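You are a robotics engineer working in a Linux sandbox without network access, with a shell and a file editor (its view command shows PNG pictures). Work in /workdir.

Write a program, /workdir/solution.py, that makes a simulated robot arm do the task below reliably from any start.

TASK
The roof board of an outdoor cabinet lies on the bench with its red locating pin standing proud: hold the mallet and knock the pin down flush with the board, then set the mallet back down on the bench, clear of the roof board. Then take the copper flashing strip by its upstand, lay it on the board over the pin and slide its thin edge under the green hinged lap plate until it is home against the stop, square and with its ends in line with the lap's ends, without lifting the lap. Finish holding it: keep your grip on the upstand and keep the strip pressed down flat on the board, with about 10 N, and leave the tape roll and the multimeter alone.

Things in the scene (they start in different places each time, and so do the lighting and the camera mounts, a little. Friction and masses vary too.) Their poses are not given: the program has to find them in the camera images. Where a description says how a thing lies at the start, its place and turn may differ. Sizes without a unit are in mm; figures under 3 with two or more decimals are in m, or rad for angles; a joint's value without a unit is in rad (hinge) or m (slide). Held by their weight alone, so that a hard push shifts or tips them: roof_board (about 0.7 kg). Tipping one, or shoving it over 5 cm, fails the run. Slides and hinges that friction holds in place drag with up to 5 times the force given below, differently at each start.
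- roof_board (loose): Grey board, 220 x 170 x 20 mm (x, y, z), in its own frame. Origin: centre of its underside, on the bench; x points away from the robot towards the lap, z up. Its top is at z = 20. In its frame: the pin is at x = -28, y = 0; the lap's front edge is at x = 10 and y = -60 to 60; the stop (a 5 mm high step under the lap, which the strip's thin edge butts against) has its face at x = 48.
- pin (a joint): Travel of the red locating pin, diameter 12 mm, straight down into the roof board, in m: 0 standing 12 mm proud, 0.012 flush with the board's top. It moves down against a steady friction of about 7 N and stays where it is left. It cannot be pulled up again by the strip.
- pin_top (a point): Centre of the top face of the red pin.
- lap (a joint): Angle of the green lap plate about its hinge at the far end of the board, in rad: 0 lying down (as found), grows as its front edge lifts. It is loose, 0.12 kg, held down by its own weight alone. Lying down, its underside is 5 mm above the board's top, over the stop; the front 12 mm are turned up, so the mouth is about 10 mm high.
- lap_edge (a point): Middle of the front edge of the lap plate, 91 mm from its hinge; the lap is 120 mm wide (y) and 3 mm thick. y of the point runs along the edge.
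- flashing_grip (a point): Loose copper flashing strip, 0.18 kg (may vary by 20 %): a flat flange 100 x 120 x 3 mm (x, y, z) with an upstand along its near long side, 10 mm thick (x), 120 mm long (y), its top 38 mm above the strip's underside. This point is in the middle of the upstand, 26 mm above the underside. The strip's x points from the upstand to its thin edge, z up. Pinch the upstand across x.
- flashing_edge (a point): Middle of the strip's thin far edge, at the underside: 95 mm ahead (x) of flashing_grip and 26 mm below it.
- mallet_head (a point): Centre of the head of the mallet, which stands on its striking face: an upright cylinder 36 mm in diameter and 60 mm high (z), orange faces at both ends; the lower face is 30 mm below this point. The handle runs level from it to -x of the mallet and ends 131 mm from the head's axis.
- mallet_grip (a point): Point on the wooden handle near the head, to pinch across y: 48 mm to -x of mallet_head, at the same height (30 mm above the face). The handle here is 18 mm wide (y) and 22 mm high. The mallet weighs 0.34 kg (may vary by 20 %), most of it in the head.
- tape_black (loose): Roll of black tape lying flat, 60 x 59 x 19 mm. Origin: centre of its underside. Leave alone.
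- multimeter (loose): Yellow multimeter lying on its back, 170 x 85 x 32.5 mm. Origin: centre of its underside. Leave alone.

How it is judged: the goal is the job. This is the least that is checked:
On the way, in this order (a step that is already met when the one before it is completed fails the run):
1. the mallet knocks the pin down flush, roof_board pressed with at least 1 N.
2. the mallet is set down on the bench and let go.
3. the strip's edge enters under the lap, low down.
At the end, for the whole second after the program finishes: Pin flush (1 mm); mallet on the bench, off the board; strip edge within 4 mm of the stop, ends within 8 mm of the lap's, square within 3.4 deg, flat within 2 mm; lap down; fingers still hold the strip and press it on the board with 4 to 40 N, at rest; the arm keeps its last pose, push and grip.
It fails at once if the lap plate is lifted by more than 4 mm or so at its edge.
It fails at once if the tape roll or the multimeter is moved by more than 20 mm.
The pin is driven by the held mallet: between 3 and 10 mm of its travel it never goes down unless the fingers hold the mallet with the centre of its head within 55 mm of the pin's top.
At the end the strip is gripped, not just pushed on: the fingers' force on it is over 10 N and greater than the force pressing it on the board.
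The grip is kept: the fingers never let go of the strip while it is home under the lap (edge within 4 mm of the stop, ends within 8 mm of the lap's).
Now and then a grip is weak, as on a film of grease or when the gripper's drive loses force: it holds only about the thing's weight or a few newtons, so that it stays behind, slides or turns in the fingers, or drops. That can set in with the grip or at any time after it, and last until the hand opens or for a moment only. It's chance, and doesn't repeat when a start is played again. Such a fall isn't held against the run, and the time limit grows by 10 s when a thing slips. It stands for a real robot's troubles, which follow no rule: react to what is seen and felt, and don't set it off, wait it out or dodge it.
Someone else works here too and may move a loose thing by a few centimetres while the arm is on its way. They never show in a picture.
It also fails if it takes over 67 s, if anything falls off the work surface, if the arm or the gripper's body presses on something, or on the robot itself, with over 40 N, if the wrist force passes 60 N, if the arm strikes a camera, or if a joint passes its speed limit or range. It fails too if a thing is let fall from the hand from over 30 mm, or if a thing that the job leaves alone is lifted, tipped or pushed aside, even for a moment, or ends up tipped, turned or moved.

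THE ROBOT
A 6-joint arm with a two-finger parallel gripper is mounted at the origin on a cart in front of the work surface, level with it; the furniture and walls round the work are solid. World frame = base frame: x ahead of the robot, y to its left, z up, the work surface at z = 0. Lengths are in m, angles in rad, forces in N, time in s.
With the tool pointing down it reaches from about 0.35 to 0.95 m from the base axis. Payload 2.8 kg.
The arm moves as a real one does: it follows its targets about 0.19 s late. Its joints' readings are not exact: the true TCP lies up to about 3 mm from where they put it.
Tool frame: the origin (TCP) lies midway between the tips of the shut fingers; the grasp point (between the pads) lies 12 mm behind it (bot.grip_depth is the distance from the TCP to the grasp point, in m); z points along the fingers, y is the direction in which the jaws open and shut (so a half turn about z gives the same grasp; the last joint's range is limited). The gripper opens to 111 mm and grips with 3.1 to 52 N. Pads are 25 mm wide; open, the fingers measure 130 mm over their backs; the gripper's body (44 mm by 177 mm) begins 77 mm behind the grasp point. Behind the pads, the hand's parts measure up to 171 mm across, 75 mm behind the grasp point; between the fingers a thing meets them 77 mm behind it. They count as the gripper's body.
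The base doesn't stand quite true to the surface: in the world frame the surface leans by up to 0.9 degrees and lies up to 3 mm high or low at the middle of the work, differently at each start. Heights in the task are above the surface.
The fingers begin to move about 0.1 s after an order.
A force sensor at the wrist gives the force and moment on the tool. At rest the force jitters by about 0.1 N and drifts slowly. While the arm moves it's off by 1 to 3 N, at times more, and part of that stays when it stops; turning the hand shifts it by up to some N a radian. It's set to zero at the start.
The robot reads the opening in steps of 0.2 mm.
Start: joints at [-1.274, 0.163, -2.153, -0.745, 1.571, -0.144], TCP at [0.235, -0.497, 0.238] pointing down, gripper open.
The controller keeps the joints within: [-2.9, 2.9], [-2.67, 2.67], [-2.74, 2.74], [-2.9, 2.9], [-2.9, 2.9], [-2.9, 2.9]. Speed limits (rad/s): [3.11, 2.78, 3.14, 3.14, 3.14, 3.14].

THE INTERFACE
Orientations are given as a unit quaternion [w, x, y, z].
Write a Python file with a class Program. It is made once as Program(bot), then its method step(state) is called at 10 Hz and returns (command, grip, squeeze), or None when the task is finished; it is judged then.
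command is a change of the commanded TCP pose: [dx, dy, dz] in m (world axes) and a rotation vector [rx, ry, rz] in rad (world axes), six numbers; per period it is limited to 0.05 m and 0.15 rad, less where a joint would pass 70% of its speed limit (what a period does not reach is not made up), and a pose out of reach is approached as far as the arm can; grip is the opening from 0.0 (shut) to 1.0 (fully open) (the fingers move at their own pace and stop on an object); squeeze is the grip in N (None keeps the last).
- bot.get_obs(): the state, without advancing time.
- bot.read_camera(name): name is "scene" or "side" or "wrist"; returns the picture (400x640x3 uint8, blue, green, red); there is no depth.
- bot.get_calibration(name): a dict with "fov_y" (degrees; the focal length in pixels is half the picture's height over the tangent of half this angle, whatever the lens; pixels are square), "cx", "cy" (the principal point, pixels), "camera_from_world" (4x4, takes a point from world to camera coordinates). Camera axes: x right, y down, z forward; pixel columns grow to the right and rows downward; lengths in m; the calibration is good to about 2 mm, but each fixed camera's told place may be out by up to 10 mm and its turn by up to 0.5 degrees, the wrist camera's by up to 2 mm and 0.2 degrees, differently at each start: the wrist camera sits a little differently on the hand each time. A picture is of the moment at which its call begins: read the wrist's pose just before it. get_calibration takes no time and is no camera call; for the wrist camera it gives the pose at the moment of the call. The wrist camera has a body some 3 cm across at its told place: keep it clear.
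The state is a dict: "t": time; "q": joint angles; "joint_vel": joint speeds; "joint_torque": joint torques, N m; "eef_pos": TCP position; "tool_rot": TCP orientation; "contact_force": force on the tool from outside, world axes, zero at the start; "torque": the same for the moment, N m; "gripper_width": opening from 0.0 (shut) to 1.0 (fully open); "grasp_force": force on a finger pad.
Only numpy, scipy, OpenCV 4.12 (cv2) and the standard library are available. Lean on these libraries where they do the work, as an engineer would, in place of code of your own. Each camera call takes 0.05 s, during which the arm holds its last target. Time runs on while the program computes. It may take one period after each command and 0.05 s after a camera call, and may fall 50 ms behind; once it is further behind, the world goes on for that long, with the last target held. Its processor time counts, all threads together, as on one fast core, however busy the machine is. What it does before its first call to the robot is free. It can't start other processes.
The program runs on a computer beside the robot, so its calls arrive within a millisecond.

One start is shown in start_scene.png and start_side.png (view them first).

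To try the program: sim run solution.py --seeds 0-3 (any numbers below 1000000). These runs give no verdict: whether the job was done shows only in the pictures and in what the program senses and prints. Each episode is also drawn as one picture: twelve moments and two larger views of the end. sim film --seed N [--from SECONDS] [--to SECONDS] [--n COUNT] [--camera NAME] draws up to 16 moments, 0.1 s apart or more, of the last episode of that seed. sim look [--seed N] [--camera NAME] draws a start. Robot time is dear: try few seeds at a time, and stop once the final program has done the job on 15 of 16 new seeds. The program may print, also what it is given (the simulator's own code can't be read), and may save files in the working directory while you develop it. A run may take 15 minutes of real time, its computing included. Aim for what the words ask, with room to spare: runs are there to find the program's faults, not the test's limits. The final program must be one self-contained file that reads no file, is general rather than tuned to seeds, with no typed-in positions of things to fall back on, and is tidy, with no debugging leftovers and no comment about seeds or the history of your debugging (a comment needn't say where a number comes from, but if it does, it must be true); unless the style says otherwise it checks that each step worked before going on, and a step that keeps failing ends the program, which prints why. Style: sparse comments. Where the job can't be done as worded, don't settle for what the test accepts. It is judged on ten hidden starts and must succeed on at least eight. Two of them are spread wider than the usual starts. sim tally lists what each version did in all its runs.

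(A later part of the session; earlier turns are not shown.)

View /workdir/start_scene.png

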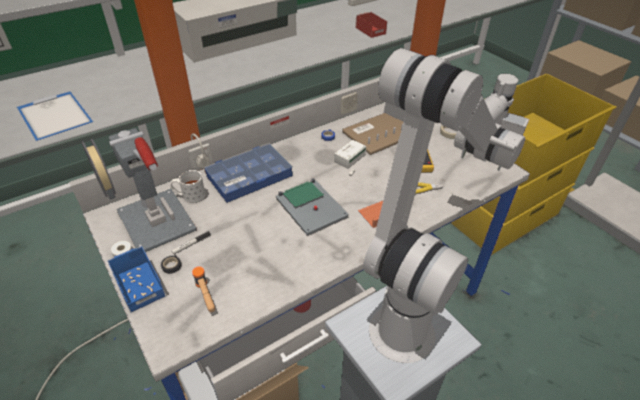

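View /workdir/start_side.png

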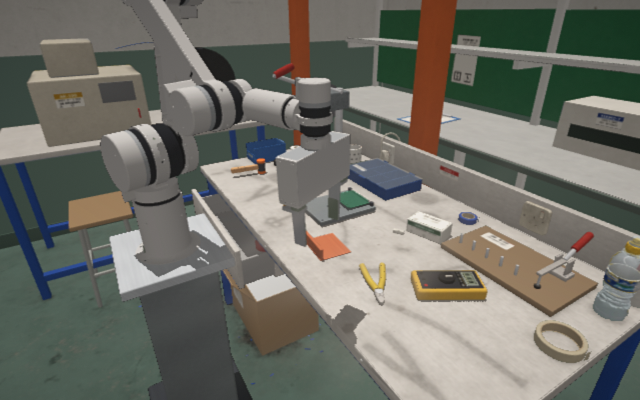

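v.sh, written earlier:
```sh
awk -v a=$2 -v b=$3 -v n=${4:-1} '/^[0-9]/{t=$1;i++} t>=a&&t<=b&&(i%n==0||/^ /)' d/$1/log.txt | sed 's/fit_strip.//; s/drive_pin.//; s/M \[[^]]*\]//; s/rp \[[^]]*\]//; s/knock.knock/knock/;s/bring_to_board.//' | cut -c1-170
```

```bash
cd /workdir; sh v.sh r3179 6.5 15 1 | cut -c1-150; python3 show.py $(ls d/r3179/*.pk | sed 's/^d.//;s/.pk//' | tail -6)
```

View /workdir/m.png

```bash
cd /workdir; sh v.sh r5559 28 53 3 | cut -c1-160;echo; sh v.sh r9211 33 53 2 | cut -c1-160
```

```text
6.50 pick/close cmd [ 526.55 -360.85   15.16] err [ 0.37 -0.42  1.26] F [ 0.04  0.01 -0.15]  g 0 50.0
6.60 pick/close cmd [ 526.55 -360.85   15.16] err [ 0.41 -0.48  1.34] F [ 0.08 -0.07  0.17]  g 0 42.4
6.70 pick/close cmd [ 526.55 -360.85   15.16] err [ 0.45 -0.52  1.37] F [ 0.17 -0.11  0.02]  g 0 30.5
6.80 pick/close cmd [ 526.55 -360.85   15.16] err [ 0.51 -0.47  1.41] F [-1.02  1.21  0.42]  g 0 18.3
6.90 pick/close cmd [ 526.55 -360.85   15.16] err [ 0.32 -0.7   1.39] F [ 0.59  0.69 -0.85]  g 52 17.7
   HELD 0.96 [-0.29 -0.88 -0.71] [0.05 0.28 0.01] world [ 561.04 -362.59   -2.08] [-0.01  0.48 -2.19]
7.00 pick/move cmd [ 526.55 -360.85   18.66] err [ 0.26 -0.85 -2.16] F [-2.33  2.48  7.28]  g 52 17.7
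7.15 pick/move cmd [ 526.55 -360.85   25.66] err [ 0.35 -0.95 -9.21] F [-2.58  2.82  8.09]  g 52 17.7
7.25 pick/move cmd [ 526.55 -360.85   29.16] err [  0.36  -0.97 -12.69] F [-2.73  2.68  7.97]  g 52 17.7
7.35 pick/move cmd [ 526.55 -360.85   29.16] err [ -0.1   -0.62 -11.72] F [-0.64  0.2  -4.48]  g 52 17.7
7.45 pick/move cmd [ 526.55 -360.85   29.16] err [ 0.54 -1.17 -6.03] F [ 0.75 -0.79 -3.02]  g 52 17.7
7.55 pick/move cmd [ 526.55 -360.85   29.16] err [ 1.96 -2.48  0.41] F [ 1.64 -0.15 -3.79]  g 52 17.7
   HELD 0.96 [-0.06 -0.08  0.09] [ 0.03 -0.01  0.01] world [ 563.08 -364.58   13.24] [-0.19  0.21 -2.18]
7.65 knock/carry cmd [ 526.61 -357.1    33.11] err [ 2.22 -6.44 -1.53] F [ 0.17  0.12 -3.24]  g 52 17.7 proud 12.00
7.80 knock/carry cmd [ 526.78 -346.05   33.08] err [  0.63 -16.25  -2.79] F [-0.05 -0.69 -4.43]  g 52 17.7 proud 12.00
7.90 knock/carry cmd [ 527.05 -328.24   33.04] err [ -1.45 -32.5   -2.61] F [ 0.53 -0.72 -3.51]  g 52 17.7 proud 12.00
   HELD 0.97 [-0.02 -0.01  0.03] [0.02 0.19 0.01] world [ 557.31 -356.84   12.7 ] [ 0.27  0.95 -2.69]
8.00 knock/carry cmd [ 527.41 -304.57   32.99] err [ -4.15 -51.06  -1.67] F [-0.43 -2.28 -2.04]  g 52 17.7 proud 12.00
8.15 knock/carry cmd [ 527.85 -276.23   32.93] err [ -3.2  -60.43  -0.08] F [-0.12 -0.78 -2.22]  g 52 17.7 proud 12.00
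8.25 knock/carry cmd [ 528.33 -244.64   35.15] err [ -2.22 -75.43  -2.03] F [-0.06 -2.61 -4.5 ]  g 52 17.7 proud 12.00
   HELD 0.96 [-0.02  0.04  0.07] [0.02 0.18 0.01] world [ 560.7  -298.34   14.23] [ 0.08  0.67 -3.5 ]
8.35 knock/carry cmd [ 528.84 -211.37   57.14] err [ -2.25 -85.26 -24.49] F [ 0.16  0.14 -2.95]  g 52 17.7 proud 12.00
8.50 knock/carry cmd [ 529.35 -178.11   59.71] err [ -2.34 -79.78 -25.58] F [ 0.03  1.39 -1.8 ]  g 42 17.9 proud 12.00
8.60 knock/carry cmd [ 529.83 -146.52   59.64] err [ -3.32 -86.49 -18.16] F [-0.03 -0.87 -3.35]  g 52 17.7 proud 12.00
   LOST 0.97 [-2.85 -0.09 -5.08] [ 0.1   4.56 -0.35]
8.70 recover/halt cmd [ 529.28 -175.41   56.84] err [ -0.55 -28.89  -2.8 ] F [ 1.22  1.42 -3.31]  g 52 17.7
8.85 recover/halt cmd [ 529.28 -175.41   56.84] err [ 1.1  11.59  4.08] F [-0.53  3.61 -2.96]  g 52 17.7
8.95 recover/halt cmd [ 529.28 -175.41   56.84] err [ 0.73 13.58  3.8 ] F [ 0.2  -0.15 -3.72]  g 52 17.7
9.05 recover/halt cmd [ 529.28 -175.41   56.84] err [-0.76  7.65  2.71] F [ 0.16 -1.61 -4.44]  g 52 17.7
9.15 recover/halt cmd [ 529.28 -175.41   56.84] err [-0.48  2.77  1.76] F [-0.35  0.41 -3.6 ]  g 52 17.7
9.25 recover/lower_slipped/touch_down cmd [ 529.01 -174.66   56.95] err [0. 0. 1.] F [0. 0. 0.]  g 52 17.7
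9.40 recover/lower_slipped/touch_down cmd [ 529.01 -174.66   55.95] err [ 0.45 -0.96  2.02] F [ 0.31  0.18 -0.03]  g 52 17.7
9.50 recover/lower_slipped/touch_down cmd [ 529.01 -174.66   54.95] err [ 0.5  -1.15  2.58] F [ 0.84  0.51 -0.52]  g 52 17.7
9.60 recover/lower_slipped/touch_down cmd [ 529.01 -174.66   53.95] err [ 0.04 -1.02  2.13] F [ 0.21  0.85 -0.51]  g 52 17.7
9.70 recover/lower_slipped/touch_down cmd [ 529.01 -174.66   52.95] err [-0.55 -0.76  1.34] F [ 0.41  0.61 -0.79]  g 52 17.7
9.80 recover/lower_slipped/touch_down cmd [ 529.01 -174.66   51.95] err [-0.6  -0.76  1.25] F [ 0.69 -0.47 -0.75]  g 52 17.7
9.90 recover/lower_slipped/touch_down cmd [ 529.01 -174.66   50.95] err [-0.28 -0.84  1.61] F [ 0.54  0.13 -0.32]  g 52 17.7
10.00 recover/lower_slipped/touch_down cmd [ 529.01 -174.66   49.95] err [-0.12 -0.82  1.79] F [ 0.83  0.32 -0.24]  g 52 17.7
10.10 recover/lower_slipped/touch_down cmd [ 529.01 -174.66   48.95] err [-0.04 -0.88  1.92] F [ 0.13  0.92 -1.01]  g 52 17.7
10.20 recover/lower_slipped/touch_down cmd [ 529.01 -174.66   47.95] err [ 0.61 -1.21  2.34] F [ 0.95  0.35 -0.28]  g 52 17.7
10.30 recover/lower_slipped/touch_down cmd [ 529.01 -174.66   46.95] err [ 0.58 -1.2   2.33] F [ 0.37  0.64 -0.36]  g 52 17.7
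10.40 recover/lower_slipped/touch_down cmd [ 529.01 -174.66   45.95] err [ 0.55 -1.15  2.33] F [ 0.37  0.62 -0.48]  g 52 17.7
10.50 recover/lower_slipped/touch_down cmd [ 529.01 -174.66   44.95] err [ 0.46 -1.14  2.27] F [ 0.85  0.72 -0.45]  g 52 17.7
10.60 recover/lower_slipped/touch_down cmd [ 529.01 -174.66   43.95] err [ 0.39 -1.1   2.24] F [ 0.73  0.43 -0.48]  g 52 17.7
10.70 recover/lower_slipped/touch_down cmd [ 529.01 -174.66   42.95] err [ 0.28 -1.04  2.19] F [ 0.25  0.22 -0.39]  g 52 17.7
10.80 recover/lower_slipped/touch_down cmd [ 529.01 -174.66   41.95] err [ 0.2  -1.01  2.16] F [ 0.65  0.55 -0.14]  g 52 17.7
10.90 recover/lower_slipped/touch_down cmd [ 529.01 -174.66   40.95] err [ 0.25 -1.04  2.19] F [ 0.62  0.05 -0.79]  g 52 17.7
11.00 recover/lower_slipped/touch_down cmd [ 529.01 -174.66   39.95] err [ 0.72 -1.26  2.44] F [ 0.92  0.49 -0.49]  g 52 17.7
11.10 recover/lower_slipped/touch_down cmd [ 529.01 -174.66   38.95] err [ 0.62 -1.23  2.39] F [ 0.64  0.13 -0.55]  g 52 17.7
11.20 recover/lower_slipped/touch_down cmd [ 529.01 -174.66   37.95] err [ 0.47 -1.15  2.3 ] F [ 0.3  -0.02 -0.56]  g 52 17.7
11.30 recover/lower_slipped/touch_down cmd [ 529.01 -174.66   36.95] err [ 0.41 -1.08  2.27] F [ 1.11 -0.04 -0.43]  g 52 17.7
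11.40 recover/lower_slipped/touch_down cmd [ 529.01 -174.66   35.95] err [ 0.24 -1.01  2.18] F [ 0.9   0.22 -0.17]  g 52 17.7
11.50 recover/lower_slipped/touch_down cmd [ 529.01 -174.66   34.95] err [ 0.09 -0.97  2.11] F [ 0.68  0.41 -0.45]  g 52 17.7
11.60 recover/lower_slipped/touch_down cmd [ 529.01 -174.66   33.95] err [ 0.68 -1.26  2.42] F [ 0.48 -0.13 -0.8 ]  g 52 17.7
11.70 recover/lower_slipped/touch_down cmd [ 529.01 -174.66   32.95] err [ 0.64 -1.25  2.4 ] F [ 0.49  0.18 -0.62]  g 52 17.7
11.80 recover/lower_slipped/touch_down cmd [ 529.01 -174.66   31.95] err [ 0.55 -1.18  2.37] F [ 0.54  0.71 -0.71]  g 52 17.7
11.90 recover/lower_slipped/touch_down cmd [ 529.01 -174.66   30.95] err [ 0.51 -1.16  2.33] F [ 0.45  0.15 -0.55]  g 52 17.7
12.00 recover/lower_slipped/touch_down cmd [ 529.01 -174.66   29.95] err [ 0.47 -1.14  2.3 ] F [ 0.83 -0.16 -0.13]  g 52 17.7
12.10 recover/lower_slipped/touch_down cmd [ 529.01 -174.66   28.95] err [ 0.48 -1.13  2.31] F [ 0.7  -0.13 -0.25]  g 52 17.7
12.20 recover/lower_slipped/touch_down cmd [ 529.01 -174.66   27.95] err [ 0.45 -1.14  2.31] F [ 0.33  0.21 -0.48]  g 52 17.7
12.30 recover/release cmd [ 529.01 -174.66   27.95] err [ 0.46 -1.15  1.31] F [ 0.41  0.05 -0.59]  g 52 17.7
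12.40 recover/release cmd [ 529.01 -174.66   27.95] err [ 0.45 -1.1   0.33] F [ 0.84 -0.23 -0.86]  g 52 17.7
12.50 recover/release cmd [ 529.01 -174.66   27.95] err [ 0.81 -1.35  0.07] F [ 0.29 -0.25  2.55]  g 0 25.4
12.60 recover/release cmd [ 529.01 -174.66   27.95] err [ 0.76 -1.29 -0.09] F [1.12 0.2  3.19]  g 0 37.1
12.70 pick/rise/move cmd [ 529.8  -175.97   32.54] err [ 0.    0.   -4.64] F [0.6  0.02 3.09]  g 0 47.5
12.80 pick/rise/move cmd [ 529.8  -175.97   45.2 ] err [  0.01  -0.   -17.28] F [0.82 0.21 3.24]  g 0 49.7
12.90 pick/rise/move cmd [ 529.8  -175.97   62.51] err [  0.13  -0.06 -34.2 ] F [ 1.16 -0.3   2.87]  g 0 50.0
13.00 pick/rise/move cmd [ 529.8  -175.97   79.81] err [ -0.48   0.22 -46.82] F [0.57 1.03 3.03]  g 0 50.0
13.10 pick/rise/move cmd [ 529.8  -175.97   92.47] err [  1.42  -0.72 -44.75] F [2.29 0.23 2.82]  g 0 50.0
13.20 pick/rise/move cmd [ 529.8  -175.97   97.11] err [  3.14  -1.55 -31.14] F [ 1.54 -0.47  1.69]  g 0 50.0
13.30 pick/move cmd [ 527.91 -175.66   97.11] err [  5.72  -2.2  -14.65] F [ 0.36 -0.39  1.98]  g 0 50.0
13.40 pick/move cmd [ 526.02 -175.36   97.11] err [ 7.47 -2.45 -3.7 ] F [0.59 0.35 4.12]  g 0 50.0
13.50 pick/move cmd [ 526.02 -175.36   97.11] err [ 5.77 -1.6  -0.27] F [0.22 0.43 3.38]  g 0 50.0
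13.60 pick/move cmd [ 526.02 -175.36   97.11] err [ 3.68 -0.57 -0.42] F [1.07 0.6  4.01]  g 0 50.0
13.70 pick/move cmd [ 526.02 -175.36   97.11] err [ 1.22 -0.36 -1.14] F [0.43 0.05 2.95]  g 0 50.0
   SPOT mallet True 0.95 [ 564.13 -179.72   -0.06] [-0.03  0.08 -6.16] 
13.80 pick/move cmd [ 526.19 -175.39   93.09] err [ 0.03 -0.2   2.84] F [0.48 0.4  3.16]  g 0 50.0
13.95 pick/move cmd [ 526.64 -175.47   81.83] err [-0.83 -0.06 14.35] F [ 0.52 -0.37  3.4 ]  g 0 50.0
14.05 pick/move cmd [ 527.31 -175.59   65.56] err [-1.8   0.2  30.31] F [ 0.75 -0.26  3.82]  g 0 50.0
14.15 pick/move cmd [ 528.05 -175.72   47.49] err [-0.72 -0.58 45.37] F [0.01 0.13 3.19]  g 0 50.0
14.25 pick/move cmd [ 528.71 -175.84   31.22] err [-0.82 -0.74 49.08] F [-0.    2.21  4.02]  g 0 50.0
14.35 pick/move cmd [ 529.17 -175.93   19.96] err [-2.22 -0.2  42.55] F [0.05 0.22 2.45]  g 0 50.0
14.45 pick/move cmd [ 529.33 -175.96   15.94] err [-4.47  0.9  27.7 ] F [-0.26  0.61  3.51]  g 0 50.0
14.55 pick/move cmd [ 529.33 -175.96   15.94] err [-6.78  1.98 11.37] F [0.2  1.15 2.91]  g 0 50.0
14.65 pick/move cmd [ 520.71 -174.02   21.7 ] err [ 2.17 -0.35 -3.34] F [-51.56   8.65  83.62]  g 40 50.0
```

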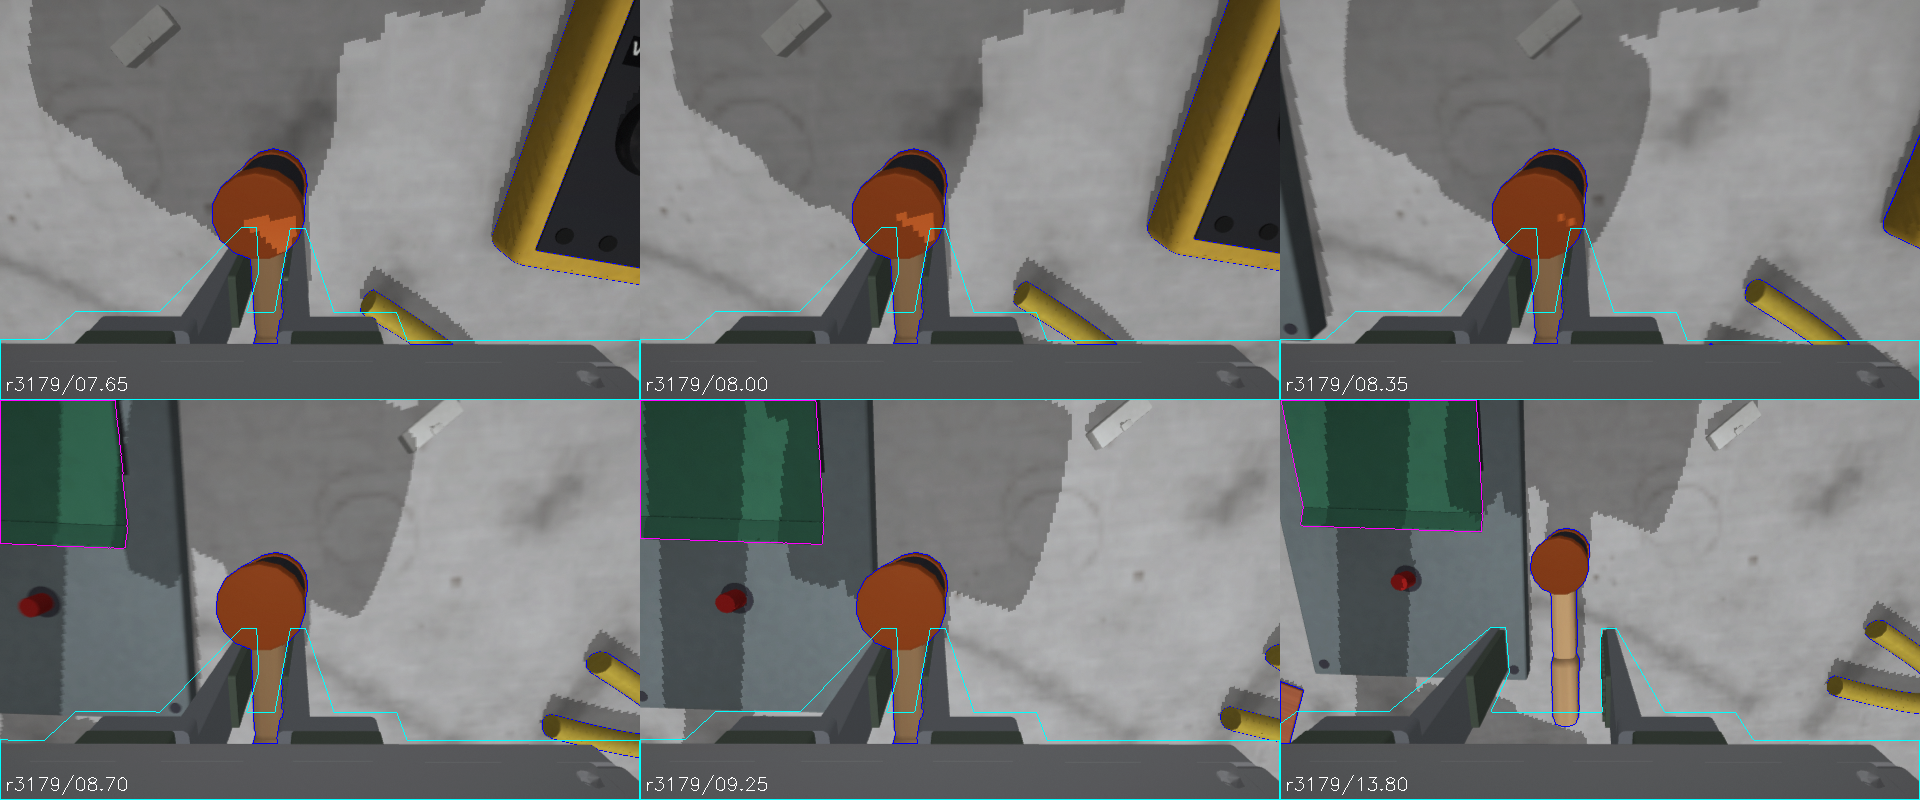

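```text
28.16 lay_strip/land/move cmd [493.6 -35.   41.5] err [-0.02 -0.55 15.2 ] F [-1.18 -0.36  0.09]  g 26 9.9 cop [95.   51.92]  [0.12 1.98]
28.46 lay_strip/land/move cmd [493.6 -35.   41.5] err [-1.63 -0.18 -0.52] F [-0.36  0.05 -0.18]  g 26 9.9 cop [42.73 -1.24]  [0.17 2.38]
28.76 lay_strip/land/touch_down cmd [493.6 -35.   40.5] err [-0.18 -0.54  1.07] F [-0.35  0.32 -0.52]  g 26 9.9 cop [ 37.62 -30.36]  [0.13 2.07]
29.06 lay_strip/land/touch_down cmd [493.6 -35.   39. ] err [ 0.7  -0.76  3.2 ] F [-0.19  0.23  0.22]  g 26 9.9 cop [ 20.68 -21.49]  [0.11 1.85]
29.36 lay_strip/land/touch_down cmd [493.6 -35.   37.5] err [-0.04 -0.58  1.95] F [ 0.1  -0.05 -0.55]  g 26 9.9 cop [-5.    7.38]  [0.12 2.  ]
29.66 lay_strip/land/touch_down cmd [493.6 -35.   36. ] err [ 0.6  -0.71  2.23] F [-0.56  0.49  0.22]  g 26 9.9 cop [ 72.97 -48.67]  [0.12 1.93]
   HELD 0.97 [ 0.04 -0.16  0.13] [-0.69  0.    0.05] world [494.31 -35.84  23.62] [-0.58  1.92 -7.38]
30.01 lay_strip cmd [493.6 -35.   35.5] err [ 0.57 -0.7   1.17] F [-1.16  0.2   3.87]  g 26 9.9 cop [ 95.   -10.74]  [0.12 1.91]
   EDGE [-3.06 -0.66 17.71] [0.13 1.9  0.24] 0.97
30.36 slide_home/advance/nudge cmd [501.18 -34.88  35.53] err [-5.28 -1.35  1.62] F [-0.84 -0.11  1.62]  g 26 9.9 cop [95.   22.07]  [0.08 1.73]
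30.66 slide_home/advance/nudge cmd [508.61 -35.98  35.53] err [-5.85 -0.45  1.29] F [-0.83 -0.3   3.39]  g 26 9.9 cop [95.   11.07]  [0.08 1.79]
30.96 slide_home/advance/nudge cmd [515.98 -37.46  35.53] err [-6.34  0.78  0.91] F [-1.25 -0.1   4.48]  g 26 9.9 cop [95.   18.03]  [0.09 1.92]
31.26 slide_home/advance/nudge cmd [523.5  -37.79  35.53] err [-6.69 -0.48  0.72] F [-1.28  0.51  4.18]  g 26 9.9 cop [ 95.   -21.69]  [0.09 1.97]
31.56 slide_home/advance/nudge cmd [530.84 -39.44  35.53] err [-6.6   0.99  0.66] F [-0.94 -0.07  4.51]  g 26 9.9 cop [95.  11.3]  [0.09 1.98]
   EDGE [31.67 -0.42 17.37] [ 0.09  1.98 -0.1 ] 0.95
31.91 slide_home/advance/nudge cmd [535.97 -39.55  35.53] err [-3.57 -0.74  0.64] F [-1.24  0.48  4.27]  g 26 9.9 cop [ 95.  -21.3]  [0.08 1.98]
32.21 slide_home/advance/nudge cmd [539.75 -40.76  35.53] err [-3.36  0.65  0.65] F [-1.36 -0.26  4.94]  g 26 9.9 cop [95.   22.95]  [0.08 1.99]
32.51 slide_home/advance/nudge cmd [542.72 -40.81  35.53] err [-2.48 -0.23  0.64] F [-1.56  1.21  5.38]  g 26 9.9 cop [ 95.  -36.3]  [0.08 1.99]
32.81 slide_home/advance/nudge cmd [543.79 -40.71  35.53] err [-0.99 -0.94  0.59] F [-1.66  0.43  4.63]  g 26 9.9 cop [95.  -3.5]  [0.08 1.99]
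33.11 slide_home/advance/nudge cmd [544.75 -41.47  35.53] err [-0.71  0.31  0.66] F [-1.99 -0.04  4.58]  g 26 9.9 cop [95.   -4.79]  [0.08 1.98]
33.41 slide_home/advance/nudge cmd [545.8  -41.57  35.53] err [-0.78  0.23  0.64] F [-1.57  0.02  4.66]  g 26 9.9 cop [95.   14.23]  [0.08 1.99]
33.71 press_home/lower_heel cmd [545.06 -41.42  35.53] err [ 0.49 -0.03  0.35] F [-4.12  1.8   5.3 ]  g 26 10.2 cop [ 95.   -15.83]  [0.09 2.05]
34.01 press_home/lower_heel/nudge cmd [545.06 -41.42  35.09] err [ 0.44 -0.01  0.74] F [-2.2   1.3   3.53]  g 17 10.2 cop [ 95.   -18.75]  [0.09 2.06]
34.31 press_home/lower_heel/nudge cmd [545.06 -41.42  34.43] err [ 0.48 -0.03  1.43] F [-2.45  1.4   3.66]  g 17 10.2 cop [ 95.   -15.68]  [0.09 2.05]
34.61 press_home/lower_heel/nudge cmd [544.76 -41.38  33.77] err [ 0.53 -0.03  0.86] F [-7.6   2.31  5.53]  g 17 10.4 cop [ 95.   -13.86]  [0.09 2.09]
34.91 press_home/lower_heel/nudge cmd [544.32 -41.32  33.11] err [ 1.21 -0.12  1.21] F [-7.25  1.76  5.8 ]  g 17 10.4 cop [ 95.   -11.18]  [0.08 2.02]
35.21 press_home/lower_heel/nudge cmd [543.87 -41.27  32.75] err [ 1.88 -0.24  1.25] F [-7.93  1.97  6.05]  g 17 10.4 cop [ 95.   -19.92]  [0.08 1.96]
35.51 press_home/lower_heel/nudge cmd [543.57 -41.23  32.39] err [ 2.42 -0.35  1.65] F [-4.59  1.26  5.08]  g 17 10.4 cop [ 95.   -12.79]  [0.07 1.87]
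35.81 press_home/lower_heel/nudge cmd [543.57 -41.23  32.03] err [ 1.53 -0.12  1.76] F [0.82 0.09 6.79]  g 18 10.4 cop [73.38 -3.25]  [0.07 1.83]
36.11 press_home/lower_heel cmd [543.57 -41.23  32.53] err [ 1.52 -0.12  1.24] F [-0.23  0.08  9.97]  g 17 10.4 cop [49.43 -2.34]  [0.06 1.79]
36.41 press_home cmd [543.57 -41.23  32.53] err [ 1.48 -0.12  1.21] F [-1.81  0.3  11.76]  g 31 10.4 cop [69.57 -1.35]  [0.06 1.8 ]
36.71 press_home cmd [543.57 -41.23  32.53] err [ 1.46 -0.11  1.19] F [-1.61  0.36 11.56]  g 31 10.4 cop [66.8  -1.47]  [0.07 1.8 ]
37.01 press_home cmd [543.57 -41.23  32.53] err [0.63 0.07 0.77] F [-0.11  0.01  3.21]  g 21 9.9 cop [95.    1.27]  [0.07 1.89]
37.31 press_home/lower_heel cmd [543.57 -41.23  32.53] err [0.51 0.09 0.7 ] F [0.12 0.26 3.17]  g 21 9.9 cop [ 95.   -22.96]  [0.07 1.91]
37.61 press_home/lower_heel/nudge cmd [543.57 -41.23  32.29] err [ 0.43 -0.6   0.94] F [-0.17  0.52  2.85]  g 17 9.9 cop [95.    3.43]  [0.08 1.91]
37.91 press_home/lower_heel/nudge cmd [543.57 -41.23  31.93] err [ 0.11 -0.63  0.99] F [-0.08 -0.01  2.75]  g 17 10.2 cop [95.  13.4]  [0.08 1.98]
38.21 press_home/lower_heel/nudge cmd [543.57 -41.23  31.57] err [ 0.11 -0.65  1.37] F [-0.22 -0.    2.9 ]  g 17 10.2 cop [95.    1.52]  [0.08 1.98]
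38.51 press_home/lower_heel/nudge cmd [543.57 -41.23  31.21] err [-0.3  -0.57  0.92] F [-0.21 -0.18  3.08]  g 17 10.2 cop [95.    8.84]  [0.09 2.07]
38.81 press_home/lower_heel/nudge cmd [543.57 -41.23  30.85] err [-0.74 -0.44  0.28] F [0.19 0.08 3.45]  g 17 10.4 cop [ 95.   -10.88]  [0.1  2.17]
39.11 press_home/lower_heel/nudge cmd [543.57 -41.23  30.49] err [-0.6  -0.48  0.4 ] F [-1.29  0.25  3.39]  g 17 10.2 cop [ 95.   -10.44]  [0.1  2.13]
39.41 press_home/lower_heel/nudge cmd [543.57 -41.23  30.13] err [-0.3  -0.49  0.69] F [-1.12  0.05  3.21]  g 17 10.2 cop [95.   -6.75]  [0.11 2.05]
39.71 press_home/lower_heel/nudge cmd [543.57 -41.23  29.77] err [-0.23 -0.47  0.77] F [-1.5   0.27  3.58]  g 17 10.2 cop [95.   -8.16]  [0.12 2.03]
40.01 press_home/lower_heel/nudge cmd [543.57 -41.23  29.41] err [-0.28 -0.44  0.77] F [-1.53  0.45  3.54]  g 17 10.2 cop [ 95.   -15.15]  [0.12 2.03]
40.31 press_home/lower_heel/nudge cmd [543.57 -41.23  29.05] err [-0.23 -0.43  0.81] F [-1.27  0.26  3.55]  g 17 10.2 cop [95.   -2.84]  [0.12 2.02]
40.61 press_home/lower_heel/nudge cmd [543.57 -41.23  28.69] err [-0.32 -0.42  0.76] F [-0.51 -0.02  3.52]  g 17 10.2 cop [95.   1.2]  [0.12 2.03]
40.91 press_home/lower_heel/nudge cmd [543.57 -41.23  28.33] err [-0.36 -0.39  0.76] F [-0.16  0.18  3.68]  g 17 10.2 cop [95.   -9.99]  [0.12 2.03]
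41.21 press_home/lower_heel/nudge cmd [543.57 -41.23  27.97] err [-0.45 -0.41  0.68] F [-0.04 -0.04  3.25]  g 17 10.2 cop [95.    2.44]  [0.12 2.05]
41.51 press_home/lower_heel/nudge cmd [543.57 -41.23  27.61] err [-0.5  -0.39  0.64] F [-1.59  0.33  3.04]  g 17 10.2 cop [95.   -2.58]  [0.12 2.05]
41.81 press_home/lower_heel/nudge cmd [543.57 -41.23  27.25] err [ 0.03 -0.48  0.82] F [-0.96 -0.06  3.03]  g 17 10.2 cop [95.   14.07]  [0.12 2.02]
42.11 press_home/lower_heel/nudge cmd [543.57 -41.23  26.89] err [ 0.15 -0.55  0.99] F [-0.92  0.21  3.68]  g 17 10.2 cop [95.   -3.64]  [0.11 1.98]
42.41 press_home/lower_heel/nudge cmd [543.57 -41.23  26.53] err [ 0.13 -0.5   0.98] F [-0.36 -0.07  3.46]  g 17 10.2 cop [95.    2.67]  [0.11 1.98]
42.71 regrip_strip/move cmd [539.42 -40.79  26.58] err [ 4.23 -0.97  0.58] F [-0.6   0.15  3.86]  g 17 10.2 cop [95.   -7.22]  [0.11 1.98]
43.01 regrip_strip/move cmd [525.66 -39.33  27.13] err [15.26 -1.78  0.15] F [0.13 0.33 2.94]  g 18 10.2 cop [ 95.   -30.86]  [0.09 1.78]
43.31 regrip_strip/move cmd [521.51 -38.89  27.3 ] err [ 3.97  0.78 -0.96] F [0.38 0.02 5.26]  g 18 10.4 cop [95.    3.84]  [0.14 2.11]
43.61 regrip_strip cmd [521.51 -38.89  27.3 ] err [ 0.07 -0.45  0.22] F [-0.16  0.52  2.84]  g 17 10.2 cop [95.   -6.41]  [0.13 2.05]
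43.91 regrip_strip cmd [521.51 -38.89  27.3 ] err [-0.23 -0.45  0.28] F [-0.64  0.65  1.79]  g 0 26.1 cop [ 95. -60.]  [0.18 2.05]
44.21 regrip_strip/move cmd [521.31 -39.34  32.31] err [ 0.87 -0.26 -2.96] F [-0.67 -0.44  1.46]  g 0 27.9 cop [74.7 59. ]  [0.17 1.86]
44.51 regrip_strip/close cmd [521.31 -39.34  32.31] err [ 1.26 -0.16  1.36] F [-0.25  0.21  1.05]  g 0 27.9 cop [ 35.74 -20.2 ]  [0.2  1.74]
44.81 regrip_strip/close cmd [521.31 -39.34  32.31] err [0.59 0.02 0.81] F [-0.3   0.4   5.57]  g 26 10.4 cop [ 93.25 -13.49]  [0.22 1.9 ]
45.11 regrip_strip/ease_up/nudge cmd [521.31 -39.34  33.06] err [ 0.53  0.03 -0.01] F [0.26 0.11 5.71]  g 26 10.4 cop [78.44 -3.19]  [0.22 1.91]
45.41 regrip_strip/ease_up/nudge cmd [521.31 -39.34  33.81] err [ 0.34  0.08 -0.78] F [ 1.   -0.23  7.65]  g 26 10.4 cop [67.07 -0.64]  [0.23 1.97]
45.71 regrip_strip/ease_up/nudge cmd [521.31 -39.34  34.56] err [ 0.07  0.14 -0.88] F [-0.14  0.46  3.59]  g 26 10.4 cop [ 95.   -31.55]  [0.23 2.05]
   EDGE [23.27 -1.39 15.93] [0.22 2.02 0.02] 0.96
46.06 slide_home/advance/nudge cmd [526.56 -37.61  34.05] err [-5.   -1.62  0.47] F [-0.45  0.36  2.51]  g 25 10.2 cop [ 95.   -18.38]  [0.22 2.01]
46.36 slide_home/advance/nudge cmd [534.13 -37.55  34.05] err [-8.18 -2.73  1.23] F [-1.51  0.57  1.68]  g 17 9.9 cop [ 95.   -39.43]  [0.21 1.97]
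   EDGE [31.11 -2.07 18.03] [ 0.2   1.85 -0.28] 0.94
46.71 slide_home/advance/nudge cmd [537.64 -40.84  34.05] err [-2.8   2.21  1.07] F [-0.69  0.21  3.11]  g 16 9.9 cop [ 95.   -20.68]  [0.19 1.86]
47.01 slide_home/advance/nudge cmd [541.52 -41.24  34.05] err [-2.85  1.78  0.64] F [-1.58  0.07  4.62]  g 26 9.9 cop [95.    6.35]  [0.2  1.89]
47.31 slide_home/advance/nudge cmd [543.53 -41.27  34.05] err [-1.2   0.97  0.4 ] F [-1.22  0.37  4.36]  g 26 9.9 cop [ 95.   -10.38]  [0.2  1.92]
47.61 slide_home/advance/nudge cmd [544.59 -41.3   34.05] err [-0.6   0.65  0.3 ] F [-1.51  0.51  4.53]  g 26 10.2 cop [ 95.   -10.85]  [0.21 1.94]
47.91 slide_home/advance/nudge cmd [545.65 -41.28  34.05] err [-0.62  0.32  0.28] F [-1.32  0.66  4.79]  g 26 10.2 cop [ 95.   -21.83]  [0.2  1.94]
48.21 slide_home/advance/nudge cmd [546.7  -41.36  34.05] err [-0.58  0.17  0.31] F [-1.33  0.42  4.87]  g 26 10.2 cop [ 95.   -10.29]  [0.21 1.94]
48.51 press_home/lower_heel cmd [545.85 -41.19  34.05] err [ 0.45  0.01 -0.  ] F [-2.7   1.18  4.43]  g 17 10.2 cop [95.    2.21]  [0.21 2.  ]
48.81 press_home/lower_heel/nudge cmd [545.85 -41.19  33.69] err [ 0.44 -0.    0.34] F [-2.55  1.42  4.49]  g 17 10.2 cop [ 95.   -10.43]  [0.21 2.01]
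49.11 press_home/lower_heel/nudge cmd [545.85 -41.19  33.33] err [ 0.44 -0.02  0.72] F [-2.49  1.34  4.49]  g 17 10.2 cop [95.   -5.56]  [0.21 2.  ]
49.41 press_home/lower_heel/nudge cmd [545.85 -41.19  32.97] err [0.26 0.02 0.23] F [-3.72  1.    5.49]  g 17 10.4 cop [ 95.   -16.43]  [0.21 2.03]
49.71 press_home/lower_heel/nudge cmd [545.41 -41.13  32.61] err [ 0.69 -0.04  0.32] F [-7.46  0.99  6.39]  g 17 10.4 cop [95.    3.96]  [0.21 2.03]
50.01 press_home/lower_heel/nudge cmd [544.96 -41.07  32.25] err [ 1.35 -0.15  0.6 ] F [-7.75  1.3   6.33]  g 17 10.4 cop [95.    1.36]  [0.21 1.97]
50.31 press_home/lower_heel/nudge cmd [544.51 -41.01  31.89] err [ 2.05 -0.27  0.92] F [-7.39  1.61  6.32]  g 17 10.4 cop [95.   -8.23]  [0.2 1.9]
50.61 press_home/lower_heel/nudge cmd [544.36 -41.    31.53] err [ 2.51 -0.39  1.27] F [-7.6   1.47  5.98]  g 17 10.4 cop [95.  1.]  [0.19 1.83]
50.91 press_home/lower_heel/nudge cmd [544.36 -41.    31.17] err [ 2.54 -0.35  1.34] F [-7.61  1.36  6.36]  g 17 10.4 cop [95.    1.87]  [0.19 1.81]
51.21 press_home/lower_heel/nudge cmd [544.36 -41.    31.43] err [ 2.55 -0.38  0.82] F [-11.24   1.58  10.68]  g 17 10.4 cop [69.1  6.5]  [0.19 1.8 ]
51.51 press_home/lower_heel cmd [544.36 -41.    31.43] err [ 2.61 -0.35  0.82] F [-10.17   1.65  10.23]  g 17 10.4 cop [74.68  3.94]  [0.19 1.78]
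51.81 press_home cmd [544.36 -41.    31.43] err [ 2.68 -0.37  0.88] F [-9.2   1.72 10.88]  g 30 10.4 cop [86.63 -1.3 ]  [0.19 1.77]
52.11 press_home cmd [544.36 -41.    31.43] err [ 2.63 -0.37  0.82] F [-9.41  1.6  10.58]  g 30 10.4 cop [89.76  2.64]  [0.19 1.78]
52.41 press_home cmd [544.36 -41.    31.43] err [ 2.66 -0.41  0.86] F [-9.17  1.51 10.94]  g 30 10.4 cop [83.94  1.8 ]  [0.19 1.77]
   EDGE [47.34 -0.47 14.25] [ 0.18  1.78 -0.23] 0.97
52.76  cmd [544.36 -41.    31.43] err [ 2.65 -0.41  0.85] F [-9.24  1.43 10.59]  g 30 10.4 cop [87.71  4.65]  [0.18 1.77]

33.10 lay_strip/carry cmd [354.79   1.53  51.48] err [ 17.3  -28.14   2.01] F [ 1.54 -1.93 14.67]  g 54 9.9
   HELD 0.98 [ 0.06 -0.01 -0.07] [ 0.22 -0.    0.07] world [362.08 -12.86  40.1 ] [ 0.36 10.02  5.16]
33.35 lay_strip/carry cmd [354.79   1.53  51.48] err [ 2.42 -3.42  1.42] F [0.75 1.26 1.82]  g 52 9.7
   HELD 0.98 [ 0.06 -0.05 -0.08] [0.2  0.   0.06] world [353.59   0.95  39.21] [ 0.21 10.83  4.13]
   SPOT board True 0.99 [450.96   6.2   -2.61] [0.05 0.01 4.24] 
33.55 lay_strip/land/move cmd [355.3    0.19  51.03] err [0.31 0.56 1.4 ] F [0. 0. 0.]  g 52 9.7 cop [-0.  0.]  [ 0.21 10.83]
33.80 lay_strip/land/move cmd [355.81  -1.15  50.59] err [-0.73  2.17  1.7 ] F [-0.28 -0.09  0.07]  g 26 9.9 cop [32.89 21.43]  [ 0.23 10.88]
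34.00 lay_strip/land/move cmd [355.81  -1.15  50.59] err [0.11 1.98 1.27] F [-0.07 -0.23 -0.46]  g 24 9.9 cop [-1.05 38.59]  [ 0.21 10.64]
34.20 lay_strip/land/touch_down cmd [355.81  -1.15  49.59] err [-0.    1.66  1.36] F [ 0.03 -0.36  0.47]  g 24 9.9 cop [-5.   41.47]  [ 0.15 10.67]
34.40 lay_strip/land/touch_down cmd [355.81  -1.15  48.59] err [0.26 1.29 1.9 ] F [-0.19  0.11 -0.31]  g 24 9.9 cop [-2.6  -3.58]  [ 0.09 10.62]
34.60 lay_strip/land/touch_down cmd [355.81  -1.15  47.59] err [0.18 0.29 1.74] F [-0.02  0.21  0.4 ]  g 24 9.9 cop [ -1.31 -30.1 ]  [ 0.08 10.64]
34.80 lay_strip/land/touch_down cmd [355.81  -1.15  46.59] err [0.25 0.01 1.82] F [-0.27 -0.25  0.2 ]  g 24 9.9 cop [31.05 16.16]  [ 0.06 10.63]
35.00 lay_strip/land/touch_down cmd [355.81  -1.15  45.59] err [ 0.27 -0.06  1.83] F [-0.98  0.18  0.37]  g 24 9.9 cop [ 95.   -22.67]  [ 0.06 10.62]
35.20 lay_strip/land/touch_down cmd [355.81  -1.15  44.59] err [ 0.32 -0.07  1.85] F [-0.63 -0.01  0.85]  g 24 9.9 cop [66.64 -4.02]  [ 0.06 10.61]
   HELD 0.98 [-0.08  0.57  1.07] [ 0.29 -0.   -0.19] world [354.39  -0.52  33.89] [ 0.3  10.58  4.05]
35.45 lay_strip cmd [355.81  -1.15  44.59] err [ 0.5  -0.11  0.79] F [-1.04 -0.36  4.47]  g 24 9.9 cop [93.47  9.59]  [ 0.05 10.58]
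   EDGE [-2.96  0.17 17.25] [ 0.03 10.57 -0.01] 0.98
35.70 slide_home/advance/nudge cmd [360.25  -1.21  42.77] err [-3.77 -0.07  2.48] F [-1.51 -0.26  3.92]  g 24 9.9 cop [95.   20.48]  [ 0.02 10.53]
35.90 slide_home/advance/nudge cmd [364.65  -0.27  40.96] err [-5.53 -1.63  3.35] F [-0.66  0.43  4.54]  g 24 9.9 cop [ 63.11 -14.09]  [-0.17  9.85]
36.10 slide_home/advance/nudge cmd [369.16  -0.4   39.15] err [-6.15 -0.61  2.67] F [-0.33 -0.7   4.45]  g 24 9.9 cop [52.95 28.84]  [-0.03  8.86]
36.30 slide_home/advance/nudge cmd [373.69  -0.24  37.33] err [-5.99 -0.3   2.9 ] F [-1.27 -0.31  3.76]  g 24 9.9 cop [95.  11.2]  [0.01 7.7 ]
36.50 slide_home/advance/nudge cmd [378.19   0.43  35.34] err [-6.09 -0.99  2.91] F [-1.78  0.34  3.83]  g 24 9.9 cop [ 95.  -24.8]  [0.03 6.57]
36.70 slide_home/advance/nudge cmd [382.78   0.8   33.51] err [-5.98 -1.04  3.03] F [-1.09  0.09  3.66]  g 24 9.9 cop [ 72.37 -11.29]  [0.03 5.39]
36.90 slide_home/advance/nudge cmd [387.41   1.17  31.68] err [-6.1  -1.07  2.99] F [-0.64 -0.5   2.9 ]  g 24 9.9 cop [58.1  31.85]  [0.04 4.27]
37.10 slide_home/advance/nudge cmd [392.2    1.37  30.51] err [-6.72 -0.83  2.06] F [-0.82 -0.01  3.34]  g 24 9.9 cop [57.15 -3.03]  [0.05 3.18]
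   EDGE [30.22 -0.36 16.69] [ 0.06  2.69 -0.13] 0.94
37.35 slide_home/advance/nudge cmd [394.8    1.42  30.51] err [-7.44 -0.14 -0.81] F [-1.48 -0.54  3.96]  g 24 9.9 cop [80.88 12.78]  [0.17 2.61]
37.55 slide_home/advance/nudge cmd [397.31   2.83  30.51] err [-4.39 -2.68  0.17] F [ 0.61 -0.12  0.62]  g 24 9.9 cop [-5.   17.74]  [0.04 2.06]
37.75 slide_home/advance/nudge cmd [399.98   1.91  30.51] err [-4.29 -0.32 -0.85] F [-0.71  0.18  2.98]  g 24 9.9 cop [ 44.85 -30.95]  [0.05 2.14]
37.95 slide_home/advance/nudge cmd [402.61   1.57  30.51] err [-3.79  0.75 -0.03] F [ 0.42 -0.29 -0.53]  g 24 9.9 cop [-5.   32.35]  [0.07 2.07]
38.15 slide_home/advance/nudge cmd [403.26   2.3   30.51] err [-1.41 -0.64  0.45] F [0.06 0.   0.07]  g 24 9.9 cop [ -5.   -14.41]  [0.05 2.01]
38.35 slide_home/advance/nudge cmd [403.97   2.17  30.51] err [-0.78 -0.16  0.47] F [-0.19 -0.47  0.08]  g 24 9.9 cop [-5.   50.79]  [0.05 2.01]
38.55 slide_home/advance/nudge cmd [404.69   1.91  30.51] err [-0.77  0.51  0.41] F [-0.12 -0.25 -0.33]  g 24 9.9 cop [-5.   23.77]  [0.05 2.03]
38.75 slide_home/advance/nudge cmd [405.38   2.14  30.51] err [-0.69  0.11  0.44] F [-0.33 -0.22  0.23]  g 24 9.9 cop [-5.  24.7]  [0.05 2.02]
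38.95 slide_home/nudge cmd [404.61   2.14  30.51] err [ 0.5  -0.01  0.32] F [-2.17 -0.15  0.44]  g 24 9.9 cop [-5.    1.18]  [0.05 2.06]
39.15 press_home/lower_heel cmd [404.61   2.14  30.51] err [ 0.48 -0.02  0.21] F [-4.06 -0.41  0.54]  g 17 9.9 cop [-5.   36.47]  [0.06 2.1 ]
39.35 press_home/lower_heel/nudge cmd [404.31   2.12  30.07] err [ 0.78 -0.01  0.66] F [-3.83 -0.23  0.39]  g 17 9.9 cop [-5.   20.24]  [0.06 2.1 ]
39.55 press_home/lower_heel/nudge cmd [404.01   2.1   29.63] err [1.13 0.01 1.13] F [-5.13 -0.01  0.78]  g 17 9.9 cop [ -5.   -11.95]  [0.05 2.09]
39.75 press_home/lower_heel/nudge cmd [403.71   2.07  29.19] err [ 2.91 -0.27  2.87] F [-3.49 -0.19 -0.61]  g 17 9.9 cop [-5.   37.81]  [-0.05  1.74]
39.95 press_home/lower_heel/nudge cmd [403.56   2.06  28.75] err [ 3.13 -0.25  2.39] F [-0.27 -0.49 -0.24]  g 17 9.9 cop [-5.   58.98]  [-0.05  1.7 ]
40.15 press_home/lower_heel/nudge cmd [403.56   2.06  28.31] err [1.14 0.18 1.42] F [ 0.13 -0.45  0.17]  g 17 9.9 cop [-5.   59.22]  [0.01 1.92]
40.35 press_home/lower_heel/nudge cmd [403.56   2.06  27.97] err [1.   0.21 1.4 ] F [ 0.44 -0.89  2.57]  g 17 9.9 cop [10.12 54.09]  [0.01 1.91]
40.55 press_home/lower_heel/nudge cmd [403.56   2.06  27.73] err [0.79 0.27 1.14] F [ 0.56 -0.74  3.94]  g 17 9.9 cop [54.61 27.59]  [0.02 1.94]
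40.75 press_home/lower_heel/nudge cmd [403.56   2.06  27.49] err [0.59 0.29 0.99] F [ 0.52 -0.36  4.44]  g 17 9.9 cop [65.89 -0.34]  [0.03 1.97]
40.95 press_home/lower_heel/nudge cmd [403.56   2.06  27.25] err [0.48 0.31 0.92] F [ 0.67 -0.89  5.23]  g 17 10.2 cop [65.25 20.38]  [0.04 1.98]
41.15 press_home/lower_heel/nudge cmd [403.56   2.06  27.01] err [0.3  0.37 0.83] F [ 0.52 -0.42  4.96]  g 17 10.2 cop [71.99  7.62]  [0.04 2.01]
41.35 press_home/lower_heel/nudge cmd [403.56   2.06  26.77] err [0.26 0.38 0.81] F [ 0.76 -0.39  5.35]  g 17 10.2 cop [57.64 -0.68]  [0.04 2.02]
41.55 press_home/lower_heel/nudge cmd [403.56   2.06  26.53] err [0.18 0.4  0.77] F [ 0.91 -0.46  5.48]  g 17 10.2 cop [52.    4.43]  [0.05 2.03]
41.75 press_home/lower_heel/nudge cmd [403.56   2.06  26.91] err [0.13 0.38 0.16] F [ 0.46 -0.83  6.35]  g 17 10.2 cop [43.69 14.53]  [0.05 2.03]
41.95 press_home/lower_heel cmd [403.56   2.06  26.91] err [0.13 0.37 0.1 ] F [-1.45 -0.43  9.41]  g 17 10.2 cop [32.74  3.53]  [0.05 2.02]
42.15 press_home cmd [403.56   2.06  26.91] err [0.16 0.39 0.1 ] F [-1.45 -0.32  9.16]  g 17 10.2 cop [34.36  0.66]  [0.05 2.02]
42.35 press_home cmd [403.56   2.06  26.91] err [0.18 0.38 0.11] F [-1.43 -0.58 10.58]  g 31 10.2 cop [52.38  4.02]  [0.05 2.02]
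42.55 press_home cmd [403.56   2.06  26.91] err [0.18 0.39 0.13] F [-1.63 -0.57 10.39]  g 31 10.2 cop [57.15  2.81]  [0.05 2.01]
42.75 press_home cmd [403.56   2.06  26.91] err [0.14 0.38 0.11] F [-1.55 -0.67 10.45]  g 31 10.2 cop [56.84  4.26]  [0.05 2.02]
42.95 press_home cmd [403.56   2.06  26.91] err [0.18 0.41 0.12] F [-1.47 -0.69 10.36]  g 31 10.2 cop [55.03  6.4 ]  [0.05 2.02]
   EDGE [44.61  0.07 13.38] [ 0.04  2.02 -0.01] 0.96
43.15 regrip_strip/move cmd [402.58   2.02  27.04] err [ 1.13  0.44 -0.02] F [-1.43 -0.8  10.48]  g 31 10.2 cop [54.08  7.72]  [0.04 2.02]
43.40 regrip_strip/move cmd [395.82   1.68  27.96] err [ 7.83  0.81 -0.92] F [ 2.61 -0.86 10.49]  g 31 10.2 cop [39.46 10.97]  [0.05 2.02]
43.60 regrip_strip/move cmd [387.39   1.26  29.09] err [12.53  1.4  -2.27] F [ 4.61 -0.15 21.27]  g 31 10.2 cop [28.98 -1.84]  [0.14 2.3 ]
43.80 regrip_strip/move cmd [383.64   1.08  29.6 ] err [ 8.17  1.24 -1.61] F [1.96 0.18 8.41]  g 31 10.2 cop [ 62.72 -13.9 ]  [0.17 2.86]
44.00 regrip_strip/move cmd [383.64   1.08  29.6 ] err [ 2.82  0.89 -0.59] F [ 1.51 -0.15  7.47]  g 31 10.2 cop [72.62 -8.08]  [0.17 3.27]
44.20 regrip_strip cmd [383.64   1.08  29.6 ] err [ 1.51  0.79 -0.45] F [ 1.41 -0.44  7.64]  g 31 10.2 cop [77.4   1.05]  [0.17 3.38]
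44.40 regrip_strip cmd [383.64   1.08  29.6 ] err [-0.58  0.92 -1.64] F [-0.21 -0.58  1.63]  g 0 17.7 cop [-5. 60.]  [0.21 3.76]
44.60 regrip_strip/move cmd [383.51   1.44  28.38] err [0.   0.   1.01] F [ 0.01 -0.31  1.6 ]  g 0 27.6 cop [-5.   29.28]  [0.14 3.66]
44.80 regrip_strip/move cmd [383.51   1.44  27.37] err [ 0.26 -0.3   2.52] F [-0.18 -0.25  1.73]  g 0 27.9 cop [-5.   18.65]  [0.11 3.61]
45.00 regrip_strip/move cmd [383.51   1.44  27.37] err [-0.18 -0.26  1.82] F [-0.64 -0.2   1.59]  g 0 27.9 cop [-5.   22.24]  [0.13 3.71]
45.20 regrip_strip/close cmd [383.51   1.44  27.37] err [-0.44 -0.23  0.67] F [ 0.05 -0.29  1.9 ]  g 0 27.9 cop [-5.   33.02]  [0.13 3.74]
45.40 regrip_strip/close cmd [383.51   1.44  27.37] err [-0.33 -0.25  0.56] F [-0.22 -0.11  1.83]  g 0 20.1 cop [-5.    4.99]  [0.12 3.71]
45.60 regrip_strip/ease_up/nudge cmd [383.51   1.44  27.62] err [ 0.15 -0.37  0.69] F [-1.08 -0.29  5.44]  g 26 10.6 cop [71.67 18.95]  [0.09 3.6 ]
45.80 regrip_strip/ease_up/nudge cmd [383.51   1.44  28.12] err [ 0.16 -0.36  0.18] F [-1.3  -0.27  5.52]  g 26 10.6 cop [78.05 18.58]  [0.09 3.6 ]
46.00 regrip_strip/ease_up/nudge cmd [383.51   1.44  28.62] err [ 0.15 -0.36 -0.32] F [-0.98 -0.05  5.32]  g 26 10.6 cop [67.26  8.  ]  [0.09 3.6 ]
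46.20 regrip_strip/ease_up/nudge cmd [383.51   1.44  29.12] err [ 0.04 -0.33 -0.92] F [ 1.33 -0.1   5.22]  g 26 10.6 cop [60.02 11.39]  [0.11 3.63]
46.40 regrip_strip/ease_up/nudge cmd [383.51   1.44  29.62] err [-0.13 -0.29 -0.62] F [ 0.4  -0.21  4.29]  g 25 10.4 cop [63.31 24.68]  [0.12 3.69]
   EDGE [24.06  0.81 14.2 ] [0.12 3.65 0.01] 0.95
46.60 slide_home/advance/nudge cmd [385.88   0.43  28.48] err [-2.26  0.7   1.44] F [ 0.21 -0.14  2.72]  g 25 10.4 cop [61.14 31.23]  [0.12 3.65]
46.85 slide_home/advance/nudge cmd [390.57   0.8   26.84] err [-5.93 -0.38  3.82] F [-0.94 -0.9   2.41]  g 25 10.2 cop [64.99 60.  ]  [0.05 3.42]
47.05 slide_home/advance/nudge cmd [395.49   2.1   26.84] err [-7.19 -2.47  1.82] F [-1.22  0.21  4.58]  g 26 10.2 cop [70.33 -9.37]  [0.01 2.48]
   EDGE [32.19 -1.54 14.99] [0.01 2.05 0.06] 0.96
47.30 slide_home/advance/nudge cmd [397.98   3.78  27.04] err [-2.43 -5.18  1.23] F [-0.53 -0.31  3.27]  g 26 10.2 cop [40.57 50.26]  [-0.06  1.72]
47.50 slide_home/advance/nudge cmd [400.56   4.18  27.44] err [-2.11 -5.44  0.51] F [-6.83 -2.51 33.72]  g 26 10.2 cop [9.46 4.73]  [-0.06  1.63]
47.70 slide_home/advance/nudge cmd [403.18   4.    27.84] err [-2.42 -4.35  0.06] F [-6.29 -2.16 28.12]  g 26 10.2 cop [14.91  6.37]  [-0.05  1.69]
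47.90 slide_home/advance/nudge cmd [403.88   3.96  28.24] err [-0.96 -4.03 -0.32] F [-5.36 -0.51 23.36]  g 26 10.2 cop [16.05  4.64]  [-0.03  1.77]
48.10 slide_home/advance/nudge cmd [404.57   4.08  28.64] err [-0.6  -4.18 -0.71] F [-3.95 -0.35 18.09]  g 26 10.2 cop [16.12  4.43]  [-0.    1.86]
48.30 slide_home/advance/nudge cmd [405.28   4.07  29.04] err [-0.89 -4.05 -1.13] F [-3.12 -0.82 13.17]  g 26 10.2 cop [25.51  3.93]  [0.02 1.94]
48.50 slide_home/advance/nudge cmd [405.98   4.07  29.24] err [-1.21 -3.96 -1.28] F [-2.01 -0.68  8.46]  g 26 10.2 cop [34.98  8.74]  [0.04 2.02]
48.70 slide_home/advance/nudge cmd [406.69   3.95  29.24] err [-1.51 -3.58 -1.25] F [-1.19 -1.15  5.46]  g 26 10.2 cop [66.43 11.31]  [0.06 2.1 ]
48.90 slide_home/advance/nudge cmd [407.51   2.16  29.24] err [-1.38  0.19 -0.25] F [-1.88 -1.19  2.73]  g 26 9.9 cop [47.75 17.74]  [0.1  2.07]
49.10 press_home/lower_heel cmd [405.88   2.28  29.24] err [0.51 0.26 0.06] F [-6.46 -2.1   3.35]  g 26 9.9 cop [56.27 41.24]  [0.11 2.12]
49.30 press_home/lower_heel/nudge cmd [405.73   2.27  29.12] err [0.72 0.25 0.22] F [-5.33 -1.94  3.1 ]  g 17 10.2 cop [65.21 49.81]  [0.11 2.11]
49.50 press_home/lower_heel/nudge cmd [405.43   2.25  28.88] err [1.01 0.28 0.46] F [-5.44 -1.87  3.4 ]  g 17 10.2 cop [66.92 37.44]  [0.11 2.11]
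49.70 press_home/lower_heel/nudge cmd [405.13   2.23  28.64] err [1.31 0.27 0.71] F [-5.6  -2.08  3.3 ]  g 17 10.2 cop [82.77 54.4 ]  [0.11 2.11]
49.90 press_home/lower_heel/nudge cmd [404.83   2.21  28.4 ] err [1.62 0.29 0.94] F [-5.25 -2.06  3.31]  g 17 10.2 cop [58.83 47.55]  [0.11 2.11]
50.10 press_home/lower_heel/nudge cmd [404.53   2.19  28.06] err [2.19 0.29 1.54] F [-6.04  0.11  3.16]  g 17 9.9 cop [36.12  9.71]  [0.09 2.04]
50.30 press_home/lower_heel/nudge cmd [404.39   2.18  27.62] err [2.96 0.24 2.49] F [-5.92  0.44  2.24]  g 17 9.9 cop [63.68 42.34]  [0.07 1.9 ]
50.50 press_home/lower_heel/nudge cmd [404.39   2.18  27.18] err [3.64 0.12 3.24] F [-4.17  0.51  0.51]  g 17 9.9 cop [-5.   31.76]  [0.02 1.72]
50.70 press_home/lower_heel/nudge cmd [404.39   2.18  26.84] err [3.   0.39 2.36] F [ 0.37 -0.03  3.81]  g 17 9.9 cop [54.24 -5.46]  [0.05 1.68]
50.90 press_home/lower_heel/nudge cmd [404.39   2.18  26.6 ] err [1.58 0.7  1.55] F [ 0.99 -0.09  4.92]  g 17 10.2 cop [52.39 -6.97]  [0.1  1.82]
51.10 press_home/lower_heel cmd [404.39   2.18  27.1 ] err [1.53 0.73 0.98] F [ 0.74 -0.74 10.18]  g 17 10.2 cop [25.1   5.55]  [0.09 1.78]
51.30 press_home/lower_heel cmd [404.39   2.18  27.1 ] err [1.53 0.74 0.99] F [ 0.69 -0.48  9.96]  g 17 10.2 cop [32.51  0.58]  [0.09 1.78]
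51.50 press_home cmd [404.39   2.18  27.1 ] err [1.53 0.7  0.98] F [-0.38 -0.82 11.6 ]  g 31 10.2 cop [48.52  6.28]  [0.09 1.78]
51.70 press_home cmd [404.39   2.18  27.1 ] err [1.58 0.73 1.01] F [-0.27 -0.53 11.54]  g 31 10.2 cop [44.68  2.21]  [0.09 1.77]
51.90 press_home cmd [404.39   2.18  27.1 ] err [1.54 0.74 1.  ] F [-0.46 -0.57 11.75]  g 31 10.2 cop [46.8   2.02]  [0.09 1.78]
52.10 press_home cmd [404.39   2.18  27.1 ] err [1.52 0.72 0.98] F [-0.33 -0.58 11.87]  g 31 10.2 cop [45.06  1.45]  [0.09 1.78]
52.30 press_home cmd [404.39   2.18  27.1 ] err [1.56 0.73 1.01] F [-0.43 -0.77 11.6 ]  g 31 10.2 cop [48.73  5.39]  [0.09 1.78]
   EDGE [45.77  1.47 15.63] [0.09 1.78 0.13] 0.96
52.55  cmd [404.39   2.18  27.1 ] err [1.54 0.73 0.99] F [-0.32 -0.77 11.43]  g 31 10.2 cop [46.55  5.03]  [0.09 1.78]
52.75  cmd [404.39   2.18  27.1 ] err [1.54 0.73 1.01] F [-0.11 -0.54 11.62]  g 31 10.2 cop [41.54  1.78]  [0.09 1.78]
52.95  cmd [404.39   2.18  27.1 ] err [1.55 0.72 1.  ] F [-0.24 -0.66 11.52]  g 31 10.2 cop [43.91  4.42]  [0.09 1.78]
```

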